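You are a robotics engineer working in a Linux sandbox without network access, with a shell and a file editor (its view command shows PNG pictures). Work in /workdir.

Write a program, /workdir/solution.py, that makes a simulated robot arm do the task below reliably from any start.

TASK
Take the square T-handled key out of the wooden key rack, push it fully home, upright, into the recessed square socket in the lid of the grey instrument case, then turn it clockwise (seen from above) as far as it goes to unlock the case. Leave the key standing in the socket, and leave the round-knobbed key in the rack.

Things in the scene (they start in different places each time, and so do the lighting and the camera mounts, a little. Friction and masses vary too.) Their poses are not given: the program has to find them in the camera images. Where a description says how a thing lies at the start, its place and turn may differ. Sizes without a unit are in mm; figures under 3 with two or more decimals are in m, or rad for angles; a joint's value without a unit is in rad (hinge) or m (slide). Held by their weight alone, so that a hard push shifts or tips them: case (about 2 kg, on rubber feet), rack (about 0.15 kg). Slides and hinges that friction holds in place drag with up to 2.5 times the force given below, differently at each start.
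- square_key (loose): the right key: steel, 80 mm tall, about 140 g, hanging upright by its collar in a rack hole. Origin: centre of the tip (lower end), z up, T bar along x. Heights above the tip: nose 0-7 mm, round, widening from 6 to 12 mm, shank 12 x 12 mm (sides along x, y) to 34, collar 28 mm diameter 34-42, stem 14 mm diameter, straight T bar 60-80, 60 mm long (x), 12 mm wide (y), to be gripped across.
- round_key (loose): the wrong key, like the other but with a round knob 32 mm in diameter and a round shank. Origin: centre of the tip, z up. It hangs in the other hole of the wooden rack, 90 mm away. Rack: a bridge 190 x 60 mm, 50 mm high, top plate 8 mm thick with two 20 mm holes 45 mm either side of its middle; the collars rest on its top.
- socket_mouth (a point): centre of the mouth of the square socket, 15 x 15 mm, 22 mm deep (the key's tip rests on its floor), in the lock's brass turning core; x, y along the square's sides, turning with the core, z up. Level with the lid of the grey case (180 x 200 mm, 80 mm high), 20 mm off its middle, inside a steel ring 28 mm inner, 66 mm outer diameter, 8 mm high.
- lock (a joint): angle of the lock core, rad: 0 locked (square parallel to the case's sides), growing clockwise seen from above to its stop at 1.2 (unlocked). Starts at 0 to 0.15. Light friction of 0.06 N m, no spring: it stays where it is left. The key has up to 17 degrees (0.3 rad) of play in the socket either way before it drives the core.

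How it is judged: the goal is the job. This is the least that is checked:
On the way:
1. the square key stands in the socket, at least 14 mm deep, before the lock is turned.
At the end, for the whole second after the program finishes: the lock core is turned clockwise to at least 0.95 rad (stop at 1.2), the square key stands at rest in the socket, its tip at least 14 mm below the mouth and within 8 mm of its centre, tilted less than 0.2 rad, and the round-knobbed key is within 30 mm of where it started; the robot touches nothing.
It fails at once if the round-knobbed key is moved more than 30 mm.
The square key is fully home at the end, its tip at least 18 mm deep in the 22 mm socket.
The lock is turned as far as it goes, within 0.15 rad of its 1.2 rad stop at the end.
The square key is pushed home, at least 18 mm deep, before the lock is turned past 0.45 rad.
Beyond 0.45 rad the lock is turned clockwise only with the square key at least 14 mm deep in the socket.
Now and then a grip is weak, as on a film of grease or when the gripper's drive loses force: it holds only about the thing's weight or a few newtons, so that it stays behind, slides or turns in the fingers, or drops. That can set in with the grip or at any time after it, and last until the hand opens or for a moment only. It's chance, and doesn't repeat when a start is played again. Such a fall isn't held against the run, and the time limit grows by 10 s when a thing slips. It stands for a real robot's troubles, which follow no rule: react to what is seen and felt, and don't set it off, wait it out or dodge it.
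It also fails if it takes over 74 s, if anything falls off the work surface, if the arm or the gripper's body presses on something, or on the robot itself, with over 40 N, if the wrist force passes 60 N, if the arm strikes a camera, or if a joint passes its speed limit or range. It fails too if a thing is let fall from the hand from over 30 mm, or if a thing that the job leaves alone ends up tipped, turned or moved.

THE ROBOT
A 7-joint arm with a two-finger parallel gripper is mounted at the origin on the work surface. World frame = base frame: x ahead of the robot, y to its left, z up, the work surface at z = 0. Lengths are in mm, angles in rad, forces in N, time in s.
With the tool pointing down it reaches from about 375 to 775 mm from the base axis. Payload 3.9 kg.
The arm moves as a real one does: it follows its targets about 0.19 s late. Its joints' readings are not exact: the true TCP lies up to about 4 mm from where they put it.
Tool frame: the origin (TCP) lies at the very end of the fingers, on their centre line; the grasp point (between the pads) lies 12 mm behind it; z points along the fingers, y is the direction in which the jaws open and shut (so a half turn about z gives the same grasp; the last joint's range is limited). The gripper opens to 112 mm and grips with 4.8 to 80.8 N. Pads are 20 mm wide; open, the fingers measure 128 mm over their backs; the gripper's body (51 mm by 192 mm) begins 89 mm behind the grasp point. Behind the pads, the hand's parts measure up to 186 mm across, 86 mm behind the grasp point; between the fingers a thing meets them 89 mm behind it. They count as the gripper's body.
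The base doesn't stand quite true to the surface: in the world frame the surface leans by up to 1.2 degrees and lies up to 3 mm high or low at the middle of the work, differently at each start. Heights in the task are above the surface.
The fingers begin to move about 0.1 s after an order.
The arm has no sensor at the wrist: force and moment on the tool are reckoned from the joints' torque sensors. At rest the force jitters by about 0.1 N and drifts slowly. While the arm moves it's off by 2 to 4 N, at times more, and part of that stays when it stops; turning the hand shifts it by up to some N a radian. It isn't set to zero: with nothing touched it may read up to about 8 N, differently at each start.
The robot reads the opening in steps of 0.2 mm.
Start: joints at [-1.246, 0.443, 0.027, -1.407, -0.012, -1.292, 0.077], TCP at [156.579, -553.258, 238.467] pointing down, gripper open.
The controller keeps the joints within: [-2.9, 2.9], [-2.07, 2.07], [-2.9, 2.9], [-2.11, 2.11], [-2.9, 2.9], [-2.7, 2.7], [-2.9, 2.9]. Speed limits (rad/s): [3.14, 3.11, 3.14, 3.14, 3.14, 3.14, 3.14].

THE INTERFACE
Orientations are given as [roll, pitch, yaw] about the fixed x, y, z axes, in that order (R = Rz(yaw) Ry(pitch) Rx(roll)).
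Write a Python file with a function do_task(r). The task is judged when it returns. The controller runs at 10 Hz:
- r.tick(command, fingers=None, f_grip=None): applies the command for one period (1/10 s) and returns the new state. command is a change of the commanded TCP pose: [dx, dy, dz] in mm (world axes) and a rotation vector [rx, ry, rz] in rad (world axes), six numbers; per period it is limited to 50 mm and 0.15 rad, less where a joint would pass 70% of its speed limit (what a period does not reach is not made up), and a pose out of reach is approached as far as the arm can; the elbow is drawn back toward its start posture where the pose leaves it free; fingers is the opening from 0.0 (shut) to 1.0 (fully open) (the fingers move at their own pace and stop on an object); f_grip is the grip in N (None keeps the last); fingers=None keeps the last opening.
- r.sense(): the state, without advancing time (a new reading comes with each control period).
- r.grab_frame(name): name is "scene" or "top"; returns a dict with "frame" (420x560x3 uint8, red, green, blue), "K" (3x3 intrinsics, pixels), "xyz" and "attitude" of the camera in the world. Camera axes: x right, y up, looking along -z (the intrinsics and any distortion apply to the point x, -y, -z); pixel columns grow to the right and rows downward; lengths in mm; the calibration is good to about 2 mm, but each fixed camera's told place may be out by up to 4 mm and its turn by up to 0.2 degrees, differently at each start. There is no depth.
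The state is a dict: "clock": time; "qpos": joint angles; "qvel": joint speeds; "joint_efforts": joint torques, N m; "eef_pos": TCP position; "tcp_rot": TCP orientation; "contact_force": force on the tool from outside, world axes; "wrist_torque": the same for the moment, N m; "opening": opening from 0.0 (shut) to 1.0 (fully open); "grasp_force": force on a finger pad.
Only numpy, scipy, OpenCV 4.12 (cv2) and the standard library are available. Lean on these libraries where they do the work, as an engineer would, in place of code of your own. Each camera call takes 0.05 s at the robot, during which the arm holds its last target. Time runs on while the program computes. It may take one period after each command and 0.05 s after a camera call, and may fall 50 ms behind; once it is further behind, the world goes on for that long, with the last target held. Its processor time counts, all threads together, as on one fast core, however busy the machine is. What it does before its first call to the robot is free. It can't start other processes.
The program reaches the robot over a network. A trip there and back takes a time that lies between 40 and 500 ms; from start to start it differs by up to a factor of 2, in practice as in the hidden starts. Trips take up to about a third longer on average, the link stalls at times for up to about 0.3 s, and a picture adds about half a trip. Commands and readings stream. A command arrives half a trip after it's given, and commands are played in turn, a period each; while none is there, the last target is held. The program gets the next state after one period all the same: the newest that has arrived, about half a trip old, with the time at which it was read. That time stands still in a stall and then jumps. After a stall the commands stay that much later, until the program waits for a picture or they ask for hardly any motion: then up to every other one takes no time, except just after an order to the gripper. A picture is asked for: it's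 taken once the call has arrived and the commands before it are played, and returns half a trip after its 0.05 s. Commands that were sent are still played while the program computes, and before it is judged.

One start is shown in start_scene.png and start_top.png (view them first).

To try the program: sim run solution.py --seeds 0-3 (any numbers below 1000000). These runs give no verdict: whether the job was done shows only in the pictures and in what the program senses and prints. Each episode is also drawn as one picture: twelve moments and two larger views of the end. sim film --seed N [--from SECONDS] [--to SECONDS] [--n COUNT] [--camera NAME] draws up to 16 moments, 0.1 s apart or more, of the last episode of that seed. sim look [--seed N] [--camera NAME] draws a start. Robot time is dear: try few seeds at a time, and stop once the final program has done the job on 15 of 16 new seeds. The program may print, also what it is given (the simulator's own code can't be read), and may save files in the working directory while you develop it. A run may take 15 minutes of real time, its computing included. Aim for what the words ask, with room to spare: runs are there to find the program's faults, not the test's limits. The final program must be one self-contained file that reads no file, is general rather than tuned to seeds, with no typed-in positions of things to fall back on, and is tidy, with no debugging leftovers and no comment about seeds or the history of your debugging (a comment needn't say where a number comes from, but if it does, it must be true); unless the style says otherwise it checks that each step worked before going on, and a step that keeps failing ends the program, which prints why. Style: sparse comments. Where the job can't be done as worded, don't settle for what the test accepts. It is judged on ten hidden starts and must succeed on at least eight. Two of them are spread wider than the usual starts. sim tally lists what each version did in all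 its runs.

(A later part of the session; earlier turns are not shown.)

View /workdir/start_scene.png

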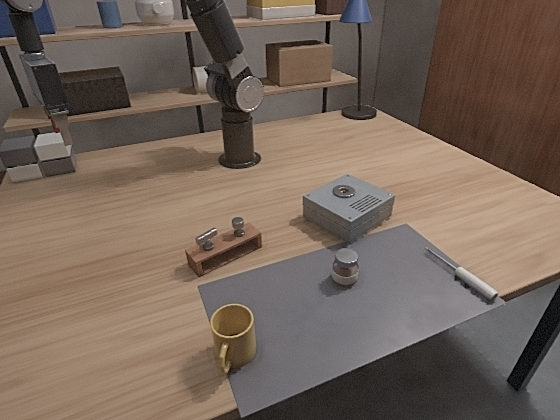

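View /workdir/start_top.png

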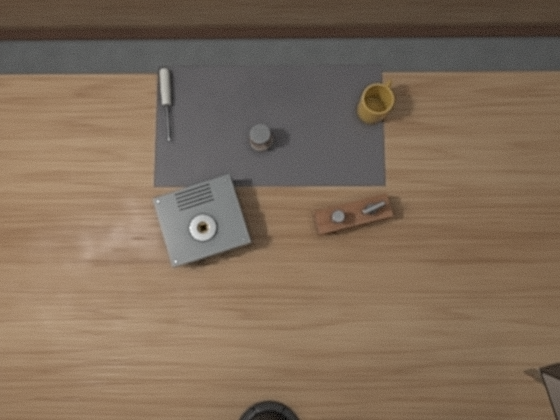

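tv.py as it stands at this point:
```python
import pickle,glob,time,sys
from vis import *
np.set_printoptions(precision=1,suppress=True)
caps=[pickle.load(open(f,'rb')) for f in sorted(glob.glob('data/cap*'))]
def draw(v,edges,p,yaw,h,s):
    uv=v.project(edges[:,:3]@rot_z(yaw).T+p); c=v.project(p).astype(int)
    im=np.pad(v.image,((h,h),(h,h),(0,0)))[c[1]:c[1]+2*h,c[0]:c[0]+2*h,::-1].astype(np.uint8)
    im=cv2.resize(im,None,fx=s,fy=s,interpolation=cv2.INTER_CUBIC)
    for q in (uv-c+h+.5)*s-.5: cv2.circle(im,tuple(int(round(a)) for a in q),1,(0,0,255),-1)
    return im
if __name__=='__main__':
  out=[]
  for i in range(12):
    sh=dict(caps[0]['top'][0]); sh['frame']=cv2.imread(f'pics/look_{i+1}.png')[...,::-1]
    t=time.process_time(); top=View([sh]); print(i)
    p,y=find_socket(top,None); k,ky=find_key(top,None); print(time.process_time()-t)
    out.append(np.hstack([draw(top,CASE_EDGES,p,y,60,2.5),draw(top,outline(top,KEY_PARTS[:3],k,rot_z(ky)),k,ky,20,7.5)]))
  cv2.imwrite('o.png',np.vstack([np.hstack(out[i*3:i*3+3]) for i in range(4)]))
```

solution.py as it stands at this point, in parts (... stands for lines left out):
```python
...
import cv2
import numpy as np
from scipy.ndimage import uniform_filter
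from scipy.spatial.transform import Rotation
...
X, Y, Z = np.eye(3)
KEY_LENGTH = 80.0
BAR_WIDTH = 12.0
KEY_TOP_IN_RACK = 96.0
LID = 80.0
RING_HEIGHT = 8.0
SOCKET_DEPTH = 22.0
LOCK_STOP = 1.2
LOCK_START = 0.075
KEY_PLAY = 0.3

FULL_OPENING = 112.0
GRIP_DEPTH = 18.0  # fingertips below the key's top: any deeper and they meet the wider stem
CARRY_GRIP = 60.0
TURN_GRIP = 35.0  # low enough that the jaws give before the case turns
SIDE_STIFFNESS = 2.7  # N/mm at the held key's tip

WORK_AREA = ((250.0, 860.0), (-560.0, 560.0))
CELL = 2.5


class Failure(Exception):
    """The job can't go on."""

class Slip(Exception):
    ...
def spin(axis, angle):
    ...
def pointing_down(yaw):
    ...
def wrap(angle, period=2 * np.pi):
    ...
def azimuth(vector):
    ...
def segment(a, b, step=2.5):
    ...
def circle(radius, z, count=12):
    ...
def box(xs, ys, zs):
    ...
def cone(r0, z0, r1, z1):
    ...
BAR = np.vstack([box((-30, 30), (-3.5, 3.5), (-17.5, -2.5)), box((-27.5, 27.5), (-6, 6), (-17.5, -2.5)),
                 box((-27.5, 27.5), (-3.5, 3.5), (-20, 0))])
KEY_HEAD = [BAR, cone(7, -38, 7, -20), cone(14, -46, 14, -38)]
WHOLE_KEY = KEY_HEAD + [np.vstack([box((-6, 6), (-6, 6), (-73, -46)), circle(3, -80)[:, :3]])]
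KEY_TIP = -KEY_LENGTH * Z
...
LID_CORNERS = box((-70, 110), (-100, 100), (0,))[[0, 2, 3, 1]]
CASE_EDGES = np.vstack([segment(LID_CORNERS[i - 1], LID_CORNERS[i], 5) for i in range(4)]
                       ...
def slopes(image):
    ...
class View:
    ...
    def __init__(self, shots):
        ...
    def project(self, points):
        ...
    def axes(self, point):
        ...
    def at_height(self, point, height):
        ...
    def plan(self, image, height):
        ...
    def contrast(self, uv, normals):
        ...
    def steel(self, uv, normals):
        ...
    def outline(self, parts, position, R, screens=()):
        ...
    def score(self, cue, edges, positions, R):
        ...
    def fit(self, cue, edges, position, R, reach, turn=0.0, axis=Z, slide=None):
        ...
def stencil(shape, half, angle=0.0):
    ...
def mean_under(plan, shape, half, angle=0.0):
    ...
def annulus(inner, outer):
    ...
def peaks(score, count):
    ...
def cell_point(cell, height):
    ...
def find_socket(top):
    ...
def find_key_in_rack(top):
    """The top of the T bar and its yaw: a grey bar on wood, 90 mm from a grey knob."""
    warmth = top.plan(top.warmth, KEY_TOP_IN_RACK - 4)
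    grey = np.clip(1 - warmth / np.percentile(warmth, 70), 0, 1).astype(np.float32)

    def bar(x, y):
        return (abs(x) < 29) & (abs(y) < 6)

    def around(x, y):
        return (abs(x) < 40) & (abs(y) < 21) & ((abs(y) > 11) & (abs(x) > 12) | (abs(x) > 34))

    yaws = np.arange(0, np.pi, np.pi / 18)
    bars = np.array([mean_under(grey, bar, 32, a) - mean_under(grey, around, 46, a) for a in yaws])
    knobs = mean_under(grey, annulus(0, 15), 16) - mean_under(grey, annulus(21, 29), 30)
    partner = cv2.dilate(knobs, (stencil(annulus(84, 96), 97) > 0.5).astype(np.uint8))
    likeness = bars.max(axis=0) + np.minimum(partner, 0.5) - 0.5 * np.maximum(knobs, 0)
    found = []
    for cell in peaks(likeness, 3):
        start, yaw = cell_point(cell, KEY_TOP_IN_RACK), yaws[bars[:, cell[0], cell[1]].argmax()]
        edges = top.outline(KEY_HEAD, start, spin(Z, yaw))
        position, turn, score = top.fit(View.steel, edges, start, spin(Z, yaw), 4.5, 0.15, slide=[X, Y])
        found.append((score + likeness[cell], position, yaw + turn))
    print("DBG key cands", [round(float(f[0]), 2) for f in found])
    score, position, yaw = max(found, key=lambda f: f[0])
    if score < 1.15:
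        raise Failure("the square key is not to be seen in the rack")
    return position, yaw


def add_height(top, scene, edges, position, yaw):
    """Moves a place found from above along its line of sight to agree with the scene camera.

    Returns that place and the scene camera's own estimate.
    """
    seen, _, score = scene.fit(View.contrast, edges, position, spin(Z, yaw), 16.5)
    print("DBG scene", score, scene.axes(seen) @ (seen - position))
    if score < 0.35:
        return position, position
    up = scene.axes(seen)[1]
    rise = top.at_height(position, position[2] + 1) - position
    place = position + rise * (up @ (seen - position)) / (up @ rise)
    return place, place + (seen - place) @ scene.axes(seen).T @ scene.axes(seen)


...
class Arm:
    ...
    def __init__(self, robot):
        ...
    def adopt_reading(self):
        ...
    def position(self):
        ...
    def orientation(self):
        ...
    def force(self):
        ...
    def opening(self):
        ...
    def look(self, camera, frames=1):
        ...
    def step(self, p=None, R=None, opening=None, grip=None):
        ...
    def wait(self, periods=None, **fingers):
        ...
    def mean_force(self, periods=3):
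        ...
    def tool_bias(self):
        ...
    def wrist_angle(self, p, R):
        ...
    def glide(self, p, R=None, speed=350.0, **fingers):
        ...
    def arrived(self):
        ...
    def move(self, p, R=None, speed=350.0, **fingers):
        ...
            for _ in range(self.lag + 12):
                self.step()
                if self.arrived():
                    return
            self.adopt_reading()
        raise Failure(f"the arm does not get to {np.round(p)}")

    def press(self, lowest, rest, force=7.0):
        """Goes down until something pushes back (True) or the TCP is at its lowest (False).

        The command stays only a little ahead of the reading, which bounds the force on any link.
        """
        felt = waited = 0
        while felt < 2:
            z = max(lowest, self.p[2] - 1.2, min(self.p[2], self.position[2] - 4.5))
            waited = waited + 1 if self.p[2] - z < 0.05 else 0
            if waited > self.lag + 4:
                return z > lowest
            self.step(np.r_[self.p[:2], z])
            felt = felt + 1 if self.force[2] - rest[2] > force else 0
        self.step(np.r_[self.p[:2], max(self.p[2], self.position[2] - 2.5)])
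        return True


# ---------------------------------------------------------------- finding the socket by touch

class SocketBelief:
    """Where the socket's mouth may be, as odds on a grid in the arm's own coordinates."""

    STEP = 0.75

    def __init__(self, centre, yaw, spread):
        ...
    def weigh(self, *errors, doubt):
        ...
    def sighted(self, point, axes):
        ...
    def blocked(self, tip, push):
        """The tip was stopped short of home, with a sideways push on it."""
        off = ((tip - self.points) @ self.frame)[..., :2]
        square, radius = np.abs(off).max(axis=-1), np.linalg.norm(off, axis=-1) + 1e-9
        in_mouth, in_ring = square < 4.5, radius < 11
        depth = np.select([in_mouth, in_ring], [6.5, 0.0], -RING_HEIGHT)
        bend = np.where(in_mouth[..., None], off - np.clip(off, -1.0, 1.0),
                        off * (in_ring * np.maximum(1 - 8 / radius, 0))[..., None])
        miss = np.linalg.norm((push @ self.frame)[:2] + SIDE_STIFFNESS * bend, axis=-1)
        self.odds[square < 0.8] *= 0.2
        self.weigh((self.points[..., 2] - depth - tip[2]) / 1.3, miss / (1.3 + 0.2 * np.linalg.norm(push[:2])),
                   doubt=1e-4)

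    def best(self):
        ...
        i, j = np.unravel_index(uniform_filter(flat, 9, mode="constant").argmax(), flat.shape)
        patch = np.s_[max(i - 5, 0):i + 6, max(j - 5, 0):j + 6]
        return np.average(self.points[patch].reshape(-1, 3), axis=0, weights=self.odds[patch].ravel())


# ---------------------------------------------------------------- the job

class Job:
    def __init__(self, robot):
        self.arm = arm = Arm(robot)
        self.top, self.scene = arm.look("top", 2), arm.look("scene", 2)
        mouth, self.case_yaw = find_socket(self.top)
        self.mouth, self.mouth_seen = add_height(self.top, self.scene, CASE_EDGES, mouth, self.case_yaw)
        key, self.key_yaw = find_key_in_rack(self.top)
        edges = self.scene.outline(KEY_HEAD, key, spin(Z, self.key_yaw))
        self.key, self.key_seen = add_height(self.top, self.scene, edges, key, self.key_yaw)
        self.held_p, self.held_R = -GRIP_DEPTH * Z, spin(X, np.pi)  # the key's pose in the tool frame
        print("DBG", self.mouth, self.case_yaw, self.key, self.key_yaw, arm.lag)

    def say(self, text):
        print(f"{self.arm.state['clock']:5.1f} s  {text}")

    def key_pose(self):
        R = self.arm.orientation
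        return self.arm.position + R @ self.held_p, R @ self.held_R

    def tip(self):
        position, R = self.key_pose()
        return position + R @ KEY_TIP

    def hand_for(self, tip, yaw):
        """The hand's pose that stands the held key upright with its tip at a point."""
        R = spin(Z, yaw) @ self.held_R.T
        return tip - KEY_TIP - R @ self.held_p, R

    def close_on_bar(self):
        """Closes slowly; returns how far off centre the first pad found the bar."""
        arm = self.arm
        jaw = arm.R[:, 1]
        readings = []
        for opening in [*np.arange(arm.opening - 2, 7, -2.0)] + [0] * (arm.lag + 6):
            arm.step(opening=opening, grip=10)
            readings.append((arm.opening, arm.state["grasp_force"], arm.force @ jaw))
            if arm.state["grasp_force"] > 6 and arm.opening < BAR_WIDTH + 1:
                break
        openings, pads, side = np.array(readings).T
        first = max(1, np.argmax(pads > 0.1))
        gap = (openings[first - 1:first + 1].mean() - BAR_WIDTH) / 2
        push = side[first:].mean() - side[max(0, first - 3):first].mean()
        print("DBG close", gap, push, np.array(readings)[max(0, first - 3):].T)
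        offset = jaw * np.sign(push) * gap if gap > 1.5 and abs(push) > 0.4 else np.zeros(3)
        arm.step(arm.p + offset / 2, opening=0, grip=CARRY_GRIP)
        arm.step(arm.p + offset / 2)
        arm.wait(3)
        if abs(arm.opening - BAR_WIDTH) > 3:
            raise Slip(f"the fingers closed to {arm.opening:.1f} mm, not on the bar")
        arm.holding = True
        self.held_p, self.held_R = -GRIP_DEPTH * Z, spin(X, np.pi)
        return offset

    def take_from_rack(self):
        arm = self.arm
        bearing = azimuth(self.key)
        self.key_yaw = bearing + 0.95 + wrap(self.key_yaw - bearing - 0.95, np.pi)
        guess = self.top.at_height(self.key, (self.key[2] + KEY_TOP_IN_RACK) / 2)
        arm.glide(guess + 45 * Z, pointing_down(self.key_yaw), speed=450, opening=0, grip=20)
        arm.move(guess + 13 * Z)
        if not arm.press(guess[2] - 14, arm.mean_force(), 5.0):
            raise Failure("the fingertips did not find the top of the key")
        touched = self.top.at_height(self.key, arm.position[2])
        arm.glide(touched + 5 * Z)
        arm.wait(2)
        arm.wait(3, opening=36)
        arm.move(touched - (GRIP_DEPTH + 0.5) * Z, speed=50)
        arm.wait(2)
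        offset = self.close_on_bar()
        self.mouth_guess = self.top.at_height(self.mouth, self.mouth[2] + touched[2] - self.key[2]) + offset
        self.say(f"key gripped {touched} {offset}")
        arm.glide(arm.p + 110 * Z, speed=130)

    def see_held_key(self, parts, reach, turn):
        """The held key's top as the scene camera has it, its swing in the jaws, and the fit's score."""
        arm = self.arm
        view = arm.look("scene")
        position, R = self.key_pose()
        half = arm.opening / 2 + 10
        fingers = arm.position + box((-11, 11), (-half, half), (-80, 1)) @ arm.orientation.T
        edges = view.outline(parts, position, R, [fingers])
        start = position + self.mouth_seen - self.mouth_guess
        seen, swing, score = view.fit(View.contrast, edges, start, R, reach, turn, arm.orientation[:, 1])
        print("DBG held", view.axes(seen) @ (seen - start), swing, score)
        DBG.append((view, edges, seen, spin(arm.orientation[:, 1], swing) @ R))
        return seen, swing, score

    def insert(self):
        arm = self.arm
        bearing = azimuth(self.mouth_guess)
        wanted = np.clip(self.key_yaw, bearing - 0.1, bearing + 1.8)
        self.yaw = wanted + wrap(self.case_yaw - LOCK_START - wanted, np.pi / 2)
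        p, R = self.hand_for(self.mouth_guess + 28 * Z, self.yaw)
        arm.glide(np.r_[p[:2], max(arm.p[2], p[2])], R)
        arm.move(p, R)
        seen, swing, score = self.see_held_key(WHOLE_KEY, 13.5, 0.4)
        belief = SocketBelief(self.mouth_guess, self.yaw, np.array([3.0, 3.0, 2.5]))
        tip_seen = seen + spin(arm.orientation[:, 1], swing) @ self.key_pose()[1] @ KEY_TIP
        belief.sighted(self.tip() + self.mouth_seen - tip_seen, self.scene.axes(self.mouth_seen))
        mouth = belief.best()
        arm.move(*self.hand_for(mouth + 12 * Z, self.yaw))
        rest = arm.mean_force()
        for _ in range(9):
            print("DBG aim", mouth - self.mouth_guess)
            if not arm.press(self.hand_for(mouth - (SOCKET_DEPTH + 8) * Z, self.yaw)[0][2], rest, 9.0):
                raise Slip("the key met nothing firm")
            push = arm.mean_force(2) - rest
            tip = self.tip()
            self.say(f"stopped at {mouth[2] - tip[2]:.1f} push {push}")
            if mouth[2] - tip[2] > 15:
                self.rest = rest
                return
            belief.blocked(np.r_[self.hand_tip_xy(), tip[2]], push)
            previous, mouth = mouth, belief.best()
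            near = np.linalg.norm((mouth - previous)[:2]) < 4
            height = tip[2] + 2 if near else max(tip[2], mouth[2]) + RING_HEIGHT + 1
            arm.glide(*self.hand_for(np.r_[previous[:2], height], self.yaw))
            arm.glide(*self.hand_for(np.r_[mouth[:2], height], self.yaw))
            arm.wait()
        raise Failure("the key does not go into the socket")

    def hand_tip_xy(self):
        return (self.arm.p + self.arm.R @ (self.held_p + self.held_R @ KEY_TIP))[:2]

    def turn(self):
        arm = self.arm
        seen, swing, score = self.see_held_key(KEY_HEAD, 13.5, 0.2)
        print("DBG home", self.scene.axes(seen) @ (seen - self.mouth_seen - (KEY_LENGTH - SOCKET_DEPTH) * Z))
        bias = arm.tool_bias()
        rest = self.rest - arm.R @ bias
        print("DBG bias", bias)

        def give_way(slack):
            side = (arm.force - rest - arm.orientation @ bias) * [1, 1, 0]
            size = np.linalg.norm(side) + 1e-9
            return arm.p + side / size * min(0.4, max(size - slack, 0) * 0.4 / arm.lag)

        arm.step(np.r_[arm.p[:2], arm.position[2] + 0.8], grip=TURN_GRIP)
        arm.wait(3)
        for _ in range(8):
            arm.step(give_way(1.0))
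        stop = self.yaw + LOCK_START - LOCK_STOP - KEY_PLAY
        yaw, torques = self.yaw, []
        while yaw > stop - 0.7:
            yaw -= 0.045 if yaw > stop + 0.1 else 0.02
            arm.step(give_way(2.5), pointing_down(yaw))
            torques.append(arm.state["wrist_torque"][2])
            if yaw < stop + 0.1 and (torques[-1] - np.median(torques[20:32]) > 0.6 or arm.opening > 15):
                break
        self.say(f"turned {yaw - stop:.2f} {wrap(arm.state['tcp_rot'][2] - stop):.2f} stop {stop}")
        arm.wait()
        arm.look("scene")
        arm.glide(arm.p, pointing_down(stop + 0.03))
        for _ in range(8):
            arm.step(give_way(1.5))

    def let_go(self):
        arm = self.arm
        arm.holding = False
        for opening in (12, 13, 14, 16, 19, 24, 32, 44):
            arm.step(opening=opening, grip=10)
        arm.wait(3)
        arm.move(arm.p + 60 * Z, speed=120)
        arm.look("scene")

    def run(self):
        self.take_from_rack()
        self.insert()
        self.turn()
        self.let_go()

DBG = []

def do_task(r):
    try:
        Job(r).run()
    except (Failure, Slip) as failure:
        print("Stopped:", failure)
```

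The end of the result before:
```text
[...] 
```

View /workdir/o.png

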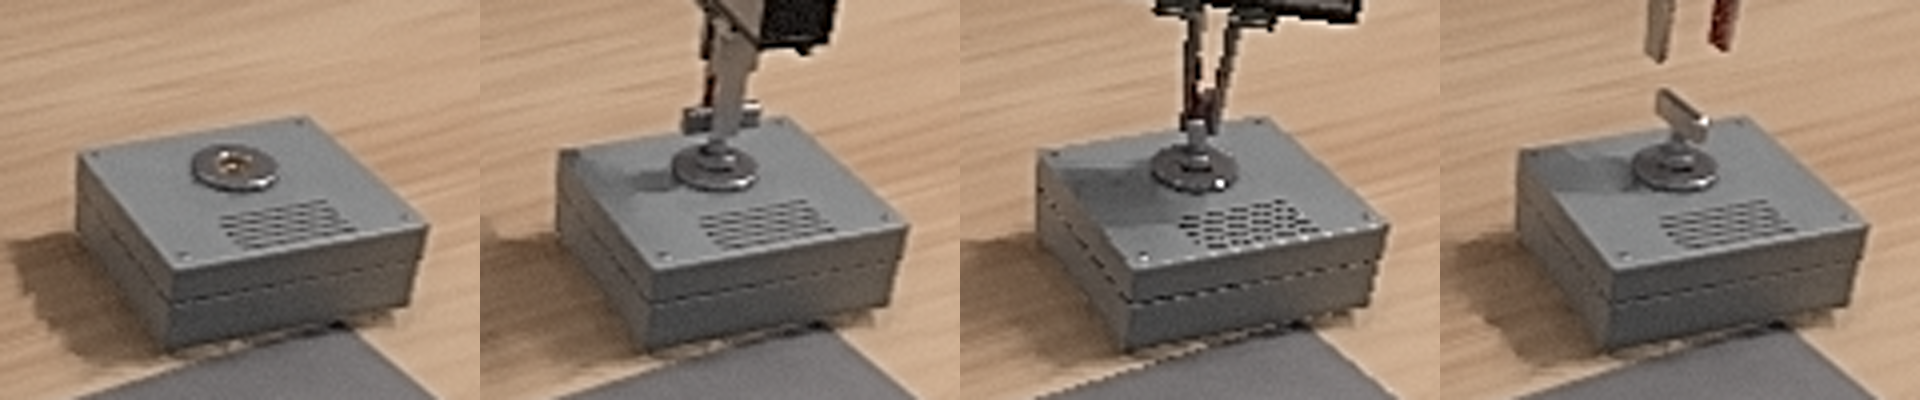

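```bash
cd /workdir; python3 - <<'E'
s=open('solution.py').read()
s=s.replace("WORK_AREA = ((250.0, 860.0)","WORK_AREA = ((180.0, 860.0)")
s=s.replace("KEY_PLAY = 0.3\n","KEY_PLAY = 0.3\nOVERTURN = 0.17  # loads the stop; much more would force the shank round in the socket\n")
a=s.index('    print("DBG key cands"'); b=s.index("def add_height")
s=s[:a]+'''    print("DBG key cands", [round(float(f[0]), 2) for f in found])
    score, position, yaw = max(found, key=lambda f: f[0])
    return (position, yaw) if score > 1.2 else None


def find_key_in_socket(scene, mouth):
    """The top of the T bar and its yaw, if the key stands in the socket."""
    start = mouth + (KEY_LENGTH - SOCKET_DEPTH + 4) * Z
    fits = [(*scene.fit(View.contrast, scene.outline(KEY_HEAD, start, spin(Z, yaw)), start, spin(Z, yaw), 12, 0.05),
             yaw) for yaw in np.arange(0, np.pi, np.pi / 16)]
    position, turn, score, yaw = max(fits, key=lambda f: f[2])
    print("DBG in socket", score, scene.axes(mouth) @ (position - start + 4 * Z), yaw + turn)
    DBG.append((scene, scene.outline(KEY_HEAD, start, spin(Z, yaw)), position, spin(Z, yaw + turn)))
    return (position, yaw + turn) if score > 0.55 else None


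'''+s[b:]
a=s.index("    def press(self"); b=s.index("# ---------------------------------------------------------------- finding")
s=s[:a]+'''    def press(self, lowest, rest, force):
        """Goes down until something pushes back, and returns that push; None if nothing does.

        The command stays only a little ahead of the reading, which bounds the force on a slow link.
        """
        pushes, waited = [], 0
        while len(pushes) < 2 and waited < self.lag + 6:
            z = max(lowest, self.p[2] - 1.2, min(self.p[2], self.position[2] - 4.5))
            waited = waited + 1 if self.p[2] - z < 0.05 else 0
            self.step(np.r_[self.p[:2], z])
            pushes = pushes + [self.force - rest] if self.force[2] - rest[2] > force else []
        self.step(np.r_[self.p[:2], self.position[2] - 0.5])
        return pushes[0] if pushes else None


'''+s[b:]
a=s.index("        miss = np.linalg.norm((push"); b=s.index("    def best(")
s=s[:a]+'''        errors = [(self.points[..., 2] - depth - tip[2]) / (2.5 if push is None else 1.3)]
        if push is not None:
            miss = np.linalg.norm((push @ self.frame)[:2] + SIDE_STIFFNESS * bend, axis=-1)
            errors.append(miss / (1.0 + 0.12 * np.linalg.norm(push)))
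        self.odds[square < 1.2] *= 0.1
        self.weigh(*errors, doubt=1e-4)

'''+s[b:]
s=s.replace('"""The tip was stopped short of home, with a sideways push on it."""','"""The tip was stopped short of home; push is the force on it, if that is known."""')
a=s.index("class Job:")
s=s[:a]+'''class Job:
    def __init__(self, robot):
        self.arm = arm = Arm(robot)
        self.parking = arm.p
        top, self.scene = arm.look("top", 2), arm.look("scene", 2)
        self.top = top
        mouth, self.case_yaw = find_socket(top)
        self.mouth_surveyed, self.mouth_seen = add_height(top, self.scene, CASE_EDGES, mouth, self.case_yaw)
        self.rack_key = self.survey_rack(top, self.scene)
        if self.rack_key is None:
            raise Failure("the square key is not to be seen in the rack")
        self.mouth = None  # the socket's mouth in the arm's own coordinates
        self.socket_yaw = None  # the direction of a side of the socket, locked
        self.held_p = self.held_R = None  # the key's pose in the tool frame
        self.scene_offset = None  # from where the arm has the key to where the scene camera has it
        self.slipped = False
        print("DBG", self.mouth_surveyed, self.case_yaw, self.rack_key, arm.lag)

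    @staticmethod
    def survey_rack(top, scene):
        found = find_key_in_rack(top)
        if found is None:
            return None
        position, yaw = found
        return add_height(top, scene, scene.outline(KEY_HEAD, position, spin(Z, yaw)), position, yaw)[0], yaw

    def say(self, text):
        print(f"{self.arm.state['clock']:5.1f} s  {text}")

    def tip(self, p, R):
        return p + R @ (self.held_p + self.held_R @ KEY_TIP)

    def hand_for(self, tip):
        """The hand's pose that holds the key upright, square to the socket, with its tip at a point."""
        R = spin(Z, self.socket_yaw - LOCK_START) @ self.held_R.T
        return tip - self.tip(0, R), R

    def depth_seen(self, key_top):
        """How deep in the socket the key is, by the scene camera."""
        up = self.scene.axes(key_top)[1]
        return KEY_LENGTH - up @ (key_top - self.mouth_seen) / up[2]

    def close_on_bar(self):
        """Closes slowly and centres the hand on the bar; returns by how much it moved."""
        arm = self.arm
        jaw, readings = arm.R[:, 1], []
        for opening in [*np.arange(arm.opening - 2, 0, -2.0)] + [0] * (arm.lag + 4):
            arm.step(opening=opening, grip=10)
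            readings.append((arm.opening, arm.state["grasp_force"], arm.force @ jaw))
            if arm.state["grasp_force"] > 6 and arm.opening < BAR_WIDTH + 1:
                break
        openings, pads, side = np.array(readings).T
        first = max(1, np.argmax(pads > 0.1))
        gap = min((openings[first - 1:first + 1].mean() - BAR_WIDTH) / 2, 8)
        push = side[first:].mean() - side[max(0, first - 3):first].mean()
        print("DBG close", gap, push)
        offset = jaw * np.sign(push) * gap if gap > 1.5 and abs(push) > 0.4 else np.zeros(3)
        arm.step(arm.p + offset / 2, opening=0, grip=CARRY_GRIP)
        arm.step(arm.p + offset / 2)
        arm.wait()
        return offset

    def grasp(self, key_top, yaw, sight=None):
        """Feels for the top of the upright key and grips its bar.

        The key lies on the line of sight of the view `sight`, if one is given. Returns the key's top
        as found and the sideways error found by the pads.
        """
        arm = self.arm
        arm.glide(key_top + 45 * Z, pointing_down(yaw), speed=450, opening=0, grip=20)
        arm.move(key_top + 13 * Z)
        if arm.press(key_top[2] - 16, arm.mean_force(), 5.5) is None:
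            raise Slip("the fingertips did not find the top of the key")
        height = arm.position[2]
        key_top = sight.at_height(key_top, height) if sight else np.r_[key_top[:2], height]
        arm.glide(key_top + 5 * Z)
        arm.wait(2)
        arm.wait(3, opening=36)
        arm.move(key_top - (GRIP_DEPTH + 0.5) * Z, speed=50)
        arm.wait(2)
        offset = self.close_on_bar()
        if abs(arm.opening - BAR_WIDTH) > 3 or arm.state["grasp_force"] < 15:
            raise Slip(f"poor grip: {arm.opening:.1f} mm, {arm.state['grasp_force']:.0f} N")
        arm.holding, self.slipped = True, False
        self.held_p, self.held_R = -GRIP_DEPTH * Z, spin(X, np.pi)
        self.say(f"key gripped {key_top} {offset} {arm.state['grasp_force']:.0f}")
        return key_top, offset

    def take_from_rack(self, key, yaw):
        middle = azimuth(key) + 0.95
        yaw = middle + wrap(yaw - middle, np.pi)
        guess = self.top.at_height(key, (key[2] + KEY_TOP_IN_RACK) / 2)
        touched, offset = self.grasp(guess, yaw, self.top)
        self.mouth = self.top.at_height(self.mouth_surveyed, self.mouth_surveyed[2] + touched[2] - key[2]) + offset

        # Of the four ways in, take one that keeps the bar broadside to the camera and leaves room to turn.
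        broadside = yaw + wrap(azimuth(self.scene.axes(self.mouth)[0]) - yaw, np.pi)
        wanted = azimuth(self.mouth) + np.clip((yaw + broadside) / 2 - azimuth(self.mouth), 0.1, 1.75)
        self.socket_yaw = wanted + wrap(self.case_yaw - wanted, np.pi / 2)
        self.arm.glide(self.arm.p + 110 * Z, speed=130)

    def take_in_socket(self, seen, yaw):
        """Grips the key anew where it stands; True if it is home."""
        middle = self.socket_yaw - LOCK_STOP / 2
        top = self.mouth + (KEY_LENGTH - min(self.depth_seen(seen), SOCKET_DEPTH)) * Z
        level = self.scene.axes(seen)[0]
        touched, _ = self.grasp(top + level * (level @ (seen - self.mouth_seen)), middle + wrap(yaw - middle, np.pi))
        home = self.mouth[2] + KEY_LENGTH - touched[2] > SOCKET_DEPTH - 5
        if not home:
            self.arm.glide(self.arm.p + 40 * Z, speed=100)
        return home

    def see_held_key(self, parts, reach, tolerance):
        """Finds the held key's top in the scene camera, and corrects its pose in the hand if it has slipped."""
        arm = self.arm
        view = arm.look("scene")
        hand, half = arm.orientation, arm.opening / 2 + 10
        fingers = arm.position + box((-11, 11), (-half, half), (-80, 1)) @ hand.T
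        slipped = False
        for _ in range(2):
            position, R = arm.position + hand @ self.held_p, hand @ self.held_R
            edges = view.outline(parts, position, R, [fingers])
            expected = position + self.scene_offset
            seen, swing, score = view.fit(View.contrast, edges, expected, R, 7.5, 0.15, hand[:, 1])
            if score < 0.68:
                seen, swing, score = view.fit(View.contrast, edges, expected, R, reach, 0.6, hand[:, 1])
            shift = view.axes(seen) @ (seen - expected)
            print("DBG held", shift, swing, score)
            DBG.append((view, edges, seen, spin(hand[:, 1], swing) @ R))
            if not slipped and np.abs(shift).max() < tolerance and abs(swing) < 0.09:
                break
            along = np.linalg.lstsq(np.vstack([view.axes(seen) @ hand[:, [0, 2]], [0.2, 0]]), np.r_[shift, 0])[0]
            self.held_p = self.held_p + [along[0], 0, along[1]]
            self.held_R = spin(Y, swing) @ self.held_R
            slipped = True
        if score < 0.45:
            raise Slip("the key is not to be seen in the hand")
        if slipped:
            self.slipped = True
            self.say("the key has shifted in the fingers")
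        return seen, swing * (not slipped), slipped

    def insert(self):
        """Sights the key over the socket, then feels its way in until the key is home."""
        arm = self.arm
        p, R = self.hand_for(self.mouth + 30 * Z)
        arm.glide(np.r_[p[:2], max(arm.p[2], p[2])], R)
        arm.move(p, R)
        self.scene_offset = self.mouth_seen - self.mouth
        seen, swing, slipped = self.see_held_key(WHOLE_KEY, 19.5, 6.5)
        self.scene_offset = seen - arm.position - arm.orientation @ self.held_p
        tip_seen = seen + spin(arm.orientation[:, 1], swing) @ arm.orientation @ self.held_R @ KEY_TIP
        belief = SocketBelief(self.mouth, self.socket_yaw - LOCK_START, np.array([3.0, 3.0, 2.5]))
        belief.sighted(self.tip(arm.position, arm.orientation) + self.mouth_seen - tip_seen,
                       self.scene.axes(self.mouth_seen))
        print("DBG aim", belief.best() - self.mouth)
        self.mouth = belief.best()
        arm.move(*self.hand_for(self.mouth + (RING_HEIGHT + 4) * Z))
        rest = arm.mean_force()
        self.rest = rest, arm.R
        for _ in range(10):
            push = arm.press(self.hand_for(self.mouth - (SOCKET_DEPTH + 7) * Z)[0][2], rest, 9.0)
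            height = arm.position[2]
            seen, _, slipped = self.see_held_key(KEY_HEAD, 27, 5.0)
            tip = self.tip(np.r_[arm.p[:2], height], arm.R)
            depth = self.mouth[2] - tip[2]
            self.say(f"stopped at {depth:.1f} seen {self.depth_seen(seen):.1f} push {push}")
            if self.depth_seen(seen) > 14.5 and depth > 12:
                self.mouth = tip + SOCKET_DEPTH * Z
                if self.slipped or push is None:
                    raise Slip("the key is in, but needs a fresh grip")
                return
            belief.blocked(tip, None if slipped else push)
            self.mouth = belief.best()
            print("DBG next", self.mouth - tip)
            near = np.linalg.norm((self.mouth - tip)[:2]) < 3.5 and not slipped
            clear = tip[2] + 3 if near else max(tip[2] + 3, self.mouth[2] + RING_HEIGHT + 2)
            arm.glide(arm.p + (clear - tip[2]) * Z)
            arm.wait(2)
            arm.glide(*self.hand_for(np.r_[self.mouth[:2], clear]))
            arm.wait(arm.lag + 2)
        raise Failure("the key does not go into the socket")

    def turn(self):
        """Turns the seated key to the stop, giving way sideways so as not to shove the case."""
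        arm = self.arm
        bias = arm.tool_bias()
        rest = self.rest[0] - self.rest[1] @ bias
        arm.step(np.r_[arm.p[:2], arm.position[2] + 1.0], grip=TURN_GRIP)
        arm.wait(3)
        stop = self.socket_yaw - LOCK_STOP - KEY_PLAY
        yaw = stop + wrap(azimuth(arm.R[:, 0]) - stop)
        torques = []
        while yaw > stop - OVERTURN:
            yaw = max(yaw - (0.05 if yaw > stop + 0.1 else 0.025), stop - OVERTURN)
            side = (arm.force - rest - arm.orientation @ bias) * [1, 1, 0]
            size = np.linalg.norm(side) + 1e-9
            arm.step(arm.p + side / size * np.clip((size - 2.5) * 0.3 / arm.lag, 0, 0.3), pointing_down(yaw))
            torques.append(arm.state["wrist_torque"][2])
            if arm.opening > BAR_WIDTH + 5:
                raise Slip("the key is turning in the fingers")
            if torques[-1] - np.median(torques) > 0.8:
                break
        arm.wait(arm.lag + 1)
        self.say(f"turned {wrap(arm.state['tcp_rot'][2] - stop):.2f} {arm.state['wrist_torque'][2] - np.median(torques):.2f}")

    def let_go(self):
        arm = self.arm
        arm.holding = False
        start = arm.opening
        for wider in (0.5, 1, 2, 4, 7, 12, 20, 32):
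            arm.step(opening=min(start + wider, 60), grip=10)
        arm.wait(3)
        arm.move(arm.p + 60 * Z, speed=120)

    def unlocked(self, seen, yaw):
        short = wrap(yaw - (self.socket_yaw - LOCK_STOP - KEY_PLAY), np.pi)
        print("DBG final", short, self.depth_seen(seen))
        return self.depth_seen(seen) > 16 and abs(short + OVERTURN / 2) < 0.2

    def find_lost_key(self):
        arm = self.arm
        arm.glide(np.r_[arm.p[:2], self.parking[2]])
        arm.move(self.parking, spin(Z, azimuth(self.parking) - azimuth(arm.p)) @ arm.R, speed=550)
        found = self.survey_rack(arm.look("top", 2), arm.look("scene", 2))
        if found is None or np.linalg.norm((found[0] - self.rack_key[0])[:2]) > 25:
            raise Failure("the key is neither in the rack nor in the socket")
        return found

    def run(self):
        in_socket, in_rack = None, self.rack_key
        for _ in range(4):
            turned = False
            try:
                if not (in_socket and self.take_in_socket(*in_socket)):
                    if not in_socket:
                        self.take_from_rack(*in_rack)
                    self.insert()
                self.turn()
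                turned = True
            except Slip as slip:
                self.say(slip)
            self.let_go()
            in_socket = self.socket_yaw is not None and find_key_in_socket(self.arm.look("scene"), self.mouth_seen)
            if turned and in_socket and self.unlocked(*in_socket):
                self.say("the case is unlocked")
                return
            if not in_socket:
                in_rack = self.find_lost_key()
        raise Failure("the key keeps slipping")

DBG = []

def do_task(r):
    try:
        Job(r).run()
    except Failure as failure:
        print("Stopped:", failure)
'''
open('solution.py','w').write(s)
E
mkdir -p looks; for s in $(seq 100 159); do p=$(sim look --seed $s --camera top | awk '{print $2}'); mv $p looks/top_$s.png; done
cat > tv3.py <<'E'
from solution import *
import pickle,glob,time
from tv import draw
caps=[pickle.load(open(f,'rb')) for f in sorted(glob.glob('data/cap*'))]
out=[]
for f in sorted(glob.glob('looks/top*')):
    sh=dict(caps[0]['top'][0]); sh['frame']=cv2.imread(f)[...,::-1]
    top=View([sh]); p,y=find_socket(top); k,ky=find_key_in_rack(top); print(f,p[:2].round(),round(y,2),k[:2].round(),round(ky,2))
    out.append(np.hstack([draw(top,CASE_EDGES[::3],p,y,60,1.25),draw(top,top.outline(KEY_HEAD,k,spin(Z,ky))[::2],k,ky,25,3)]))
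cv2.imwrite('o.png',np.vstack([np.hstack(out[i*6:i*6+6]) for i in range(10)]))
for n in sorted(glob.glob('data/run*pkl')):
    t,f=pickle.load(open(n,'rb')); top=View([x[2] for x in f[:2]]); s0=View([f[2][2]]); s1=View([f[-1][2]])
    mo,cy=find_socket(top); mo,se=add_height(top,s0,CASE_EDGES,mo,cy); t0=time.process_time()
    find_key_in_socket(s0,se); find_key_in_socket(s1,se); print(t[-1][3]['tcp_rot'][2]%np.pi,time.process_time()-t0)
E
python3 tv3.py | paste - - 
```

View /workdir/o.png

```text
DBG key cands [1.45, 0.97, 0.99]	looks/top_100.png [565. 248.] -0.17 [ 475. -189.] 1.61
DBG key cands [1.57, 1.04, 1.03]	looks/top_101.png [ 576. -261.] 0.13 [600. 233.] 1.74
DBG key cands [1.7, 1.03, 0.86]	looks/top_102.png [440. 144.] -0.02 [ 458. -240.] 1.89
DBG key cands [1.57, 1.01, 0.95]	looks/top_103.png [ 625. -332.] 0.31 [572.  91.] 1.19
DBG key cands [1.65, 1.02, 0.99]	looks/top_104.png [474. 134.] -0.15 [ 538. -255.] 1.92
DBG key cands [1.59, 1.1, 1.09]	looks/top_105.png [593. 174.] 0.07 [ 576. -210.] 1.26
DBG key cands [1.52, 1.26, 1.13]	looks/top_106.png [ 618. -219.] 0.09 [700. 149.] 1.62
DBG key cands [1.79, 1.14, 1.03]	looks/top_107.png [543. 138.] 0.23 [ 549. -277.] 1.9
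DBG key cands [1.62, 1.06, 1.05]	looks/top_108.png [661. 175.] -0.04 [ 446. -370.] 1.97
DBG key cands [1.7, 1.02, 1.15]	looks/top_109.png [ 485. -372.] -0.04 [580. 108.] 1.83
DBG key cands [1.69, 1.07, 1.12]	looks/top_110.png [ 508. -147.] 0.09 [541. 130.] 1.24
DBG key cands [1.67, 1.08, 1.01]	looks/top_111.png [487. 249.] 0.19 [ 488. -318.] 1.24
DBG key cands [1.59, 1.04, 1.1]	looks/top_112.png [587. 168.] -0.22 [ 548. -347.] 1.33
DBG key cands [1.55, 0.88, 0.97]	looks/top_113.png [601. 113.] 0.15 [ 643. -109.] 1.76
DBG key cands [1.62, 1.04, 1.08]	looks/top_114.png [ 620. -369.] 0.19 [584. 105.] 1.58
DBG key cands [1.44, 0.98, 0.94]	looks/top_115.png [ 478. -244.] 0.29 [489. 214.] 1.36
DBG key cands [1.45, 1.02, 0.84]	looks/top_116.png [454. 182.] 0.38 [ 618. -147.] 1.99
DBG key cands [1.44, 1.15, 1.02]	looks/top_117.png [502. 231.] -0.0 [ 670. -238.] 1.7
DBG key cands [1.45, 1.0, 1.27]	looks/top_118.png [ 482. -243.] -0.06 [663. 264.] 2.17
DBG key cands [1.83, 1.06, 1.07]	looks/top_119.png [606. 240.] -0.12 [ 676. -156.] 1.29
DBG key cands [1.66, 0.93, 1.0]	looks/top_120.png [502. 119.] 0.19 [ 457. -281.] 1.04
DBG key cands [1.51, 1.02, 0.96]	looks/top_121.png [470. 204.] 0.14 [472. -65.] 1.8
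DBG key cands [1.39, 0.91, 0.88]	looks/top_122.png [543.  59.] -0.07 [ 566. -252.] 1.38
DBG key cands [1.56, 1.01, 0.93]	looks/top_123.png [ 587. -260.] -0.11 [630. 166.] 1.74
DBG key cands [1.65, 1.05, 1.07]	looks/top_124.png [ 578. -143.] 0.24 [482. 312.] 2.35
DBG key cands [1.58, 1.04, 0.87]	looks/top_125.png [682. 128.] -0.09 [ 524. -136.] 1.49
DBG key cands [1.62, 1.1, 1.06]	looks/top_126.png [528. 165.] 0.38 [ 614. -289.] 1.46
DBG key cands [1.62, 1.02, 1.03]	looks/top_127.png [482. 302.] 0.31 [ 581. -255.] 2.12
DBG key cands [1.78, 1.14, 1.02]	looks/top_128.png [ 432. -322.] 0.03 [502. 231.] 2.03
DBG key cands [1.58, 1.06, 0.97]	looks/top_129.png [ 643. -302.] 0.34 [596. 283.] 1.62
DBG key cands [1.66, 1.05, 0.96]	looks/top_130.png [ 542. -241.] 0.01 [518. 268.] 2.0
DBG key cands [1.77, 1.07, 1.01]	looks/top_131.png [624. 295.] -0.14 [ 565. -209.] 1.48
DBG key cands [1.7, 1.0, 1.04]	looks/top_132.png [ 558. -196.] 0.34 [388. 259.] 1.55
DBG key cands [1.62, 1.09, 1.05]	looks/top_133.png [615. 136.] 0.14 [ 577. -268.] 1.41
DBG key cands [1.19, 1.49, 1.0]	looks/top_134.png [ 548. -116.] 0.26 [662.  99.] 1.19
DBG key cands [1.64, 1.08, 1.0]	looks/top_135.png [459. 214.] 0.38 [ 535. -326.] 1.17
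DBG key cands [1.59, 0.95, 1.12]	looks/top_136.png [603.  77.] 0.01 [ 565. -272.] 1.35
DBG key cands [1.63, 0.99, 1.02]	looks/top_137.png [479. 117.] 0.18 [ 448. -426.] 1.75
DBG key cands [1.54, 1.01, 1.04]	looks/top_138.png [553. 315.] 0.36 [ 532. -245.] 0.9
DBG key cands [1.41, 1.07, 0.98]	looks/top_139.png [607. 148.] -0.2 [ 489. -376.] 1.23
DBG key cands [1.57, 1.09, 1.21]	looks/top_140.png [451. 221.] -0.08 [ 606. -152.] 1.18
DBG key cands [1.5, 0.9, 0.99]	looks/top_141.png [ 547. -378.] -0.12 [666. 189.] 0.66
DBG key cands [1.77, 1.0, 0.79]	looks/top_142.png [ 672. -199.] 0.35 [446. 342.] 1.2
DBG key cands [1.56, 0.96, 0.85]	looks/top_143.png [498. 316.] 0.2 [ 645. -348.] 1.22
DBG key cands [1.51, 0.98, 0.81]	looks/top_144.png [ 458. -382.] -0.14 [569.  36.] 1.16
DBG key cands [1.72, 1.1, 1.11]	looks/top_145.png [467.  91.] -0.08 [650. -79.] 1.44
DBG key cands [1.53, 1.03, 0.98]	looks/top_146.png [518. 166.] -0.02 [ 508. -382.] 1.1
DBG key cands [1.59, 1.08, 1.23]	looks/top_147.png [ 584. -172.] 0.13 [654. 124.] 0.88
DBG key cands [1.62, 1.0, 0.84]	looks/top_148.png [ 402. -336.] 0.22 [491. 366.] 2.0
DBG key cands [1.64, 0.97, 0.84]	looks/top_149.png [562.  70.] 0.21 [ 460. -176.] 2.04
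DBG key cands [1.71, 1.1, 1.1]	looks/top_150.png [533. 186.] -0.04 [ 666. -215.] 1.8
DBG key cands [1.59, 0.97, 0.9]	looks/top_151.png [ 565. -145.] 0.17 [668. 243.] 1.5
DBG key cands [1.66, 1.07, 1.11]	looks/top_152.png [ 513. -322.] 0.13 [497. 198.] 1.43
DBG key cands [1.51, 1.06, 1.03]	looks/top_153.png [539. 227.] 0.28 [ 629. -230.] 0.9
DBG key cands [1.69, 1.06, 1.04]	looks/top_154.png [480. 326.] -0.11 [ 549. -226.] 1.98
DBG key cands [1.7, 1.05, 1.01]	looks/top_155.png [488. 208.] 0.16 [ 595. -312.] 1.23
DBG key cands [1.68, 1.05, 1.03]	looks/top_156.png [ 382. -184.] -0.14 [423. 221.] 1.51
DBG key cands [1.61, 1.04, 1.0]	looks/top_157.png [ 524. -316.] -0.1 [566. 188.] 1.7
DBG key cands [1.43, 0.96, 0.99]	looks/top_158.png [ 530. -192.] 0.14 [630. 244.] 1.66
DBG key cands [1.52, 0.99, 0.97]	looks/top_159.png [ 507. -372.] -0.04 [580. 139.] 1.07
DBG scene 0.73459154 [-4.8 10.1]	DBG in socket 0.4424122 [ 0.7 -5.6] 0.49904862254808624
DBG in socket 0.7172027 [ 2.6 12.8] 1.3644467859455345	1.3043096035290191 0.5810895369999969
DBG scene 0.7935781 [-6.  -4.9]	DBG in socket 0.49490345 [ 0.4 -5.6] 1.8371458676442587
DBG in socket 0.7266976 [ 1.5 -4.5] 0.4826990816987241	0.4692208039154224 0.46808673400001055
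DBG scene 0.73459154 [-4.8 10.1]	DBG in socket 0.4424122 [ 0.7 -5.6] 0.49904862254808624
DBG in socket 0.74050605 [ 6.4 -1.5] 0.0	3.05074653228265 0.4859083399999946
DBG scene 0.722667 [-4.1  4.5]	DBG in socket 0.40347853 [13.1 -5.5] 1.8571458676442587
DBG in socket 0.725612 [-0.4  2. ] 3.0352431127404307	3.090444471138979 0.4640535679999971
```

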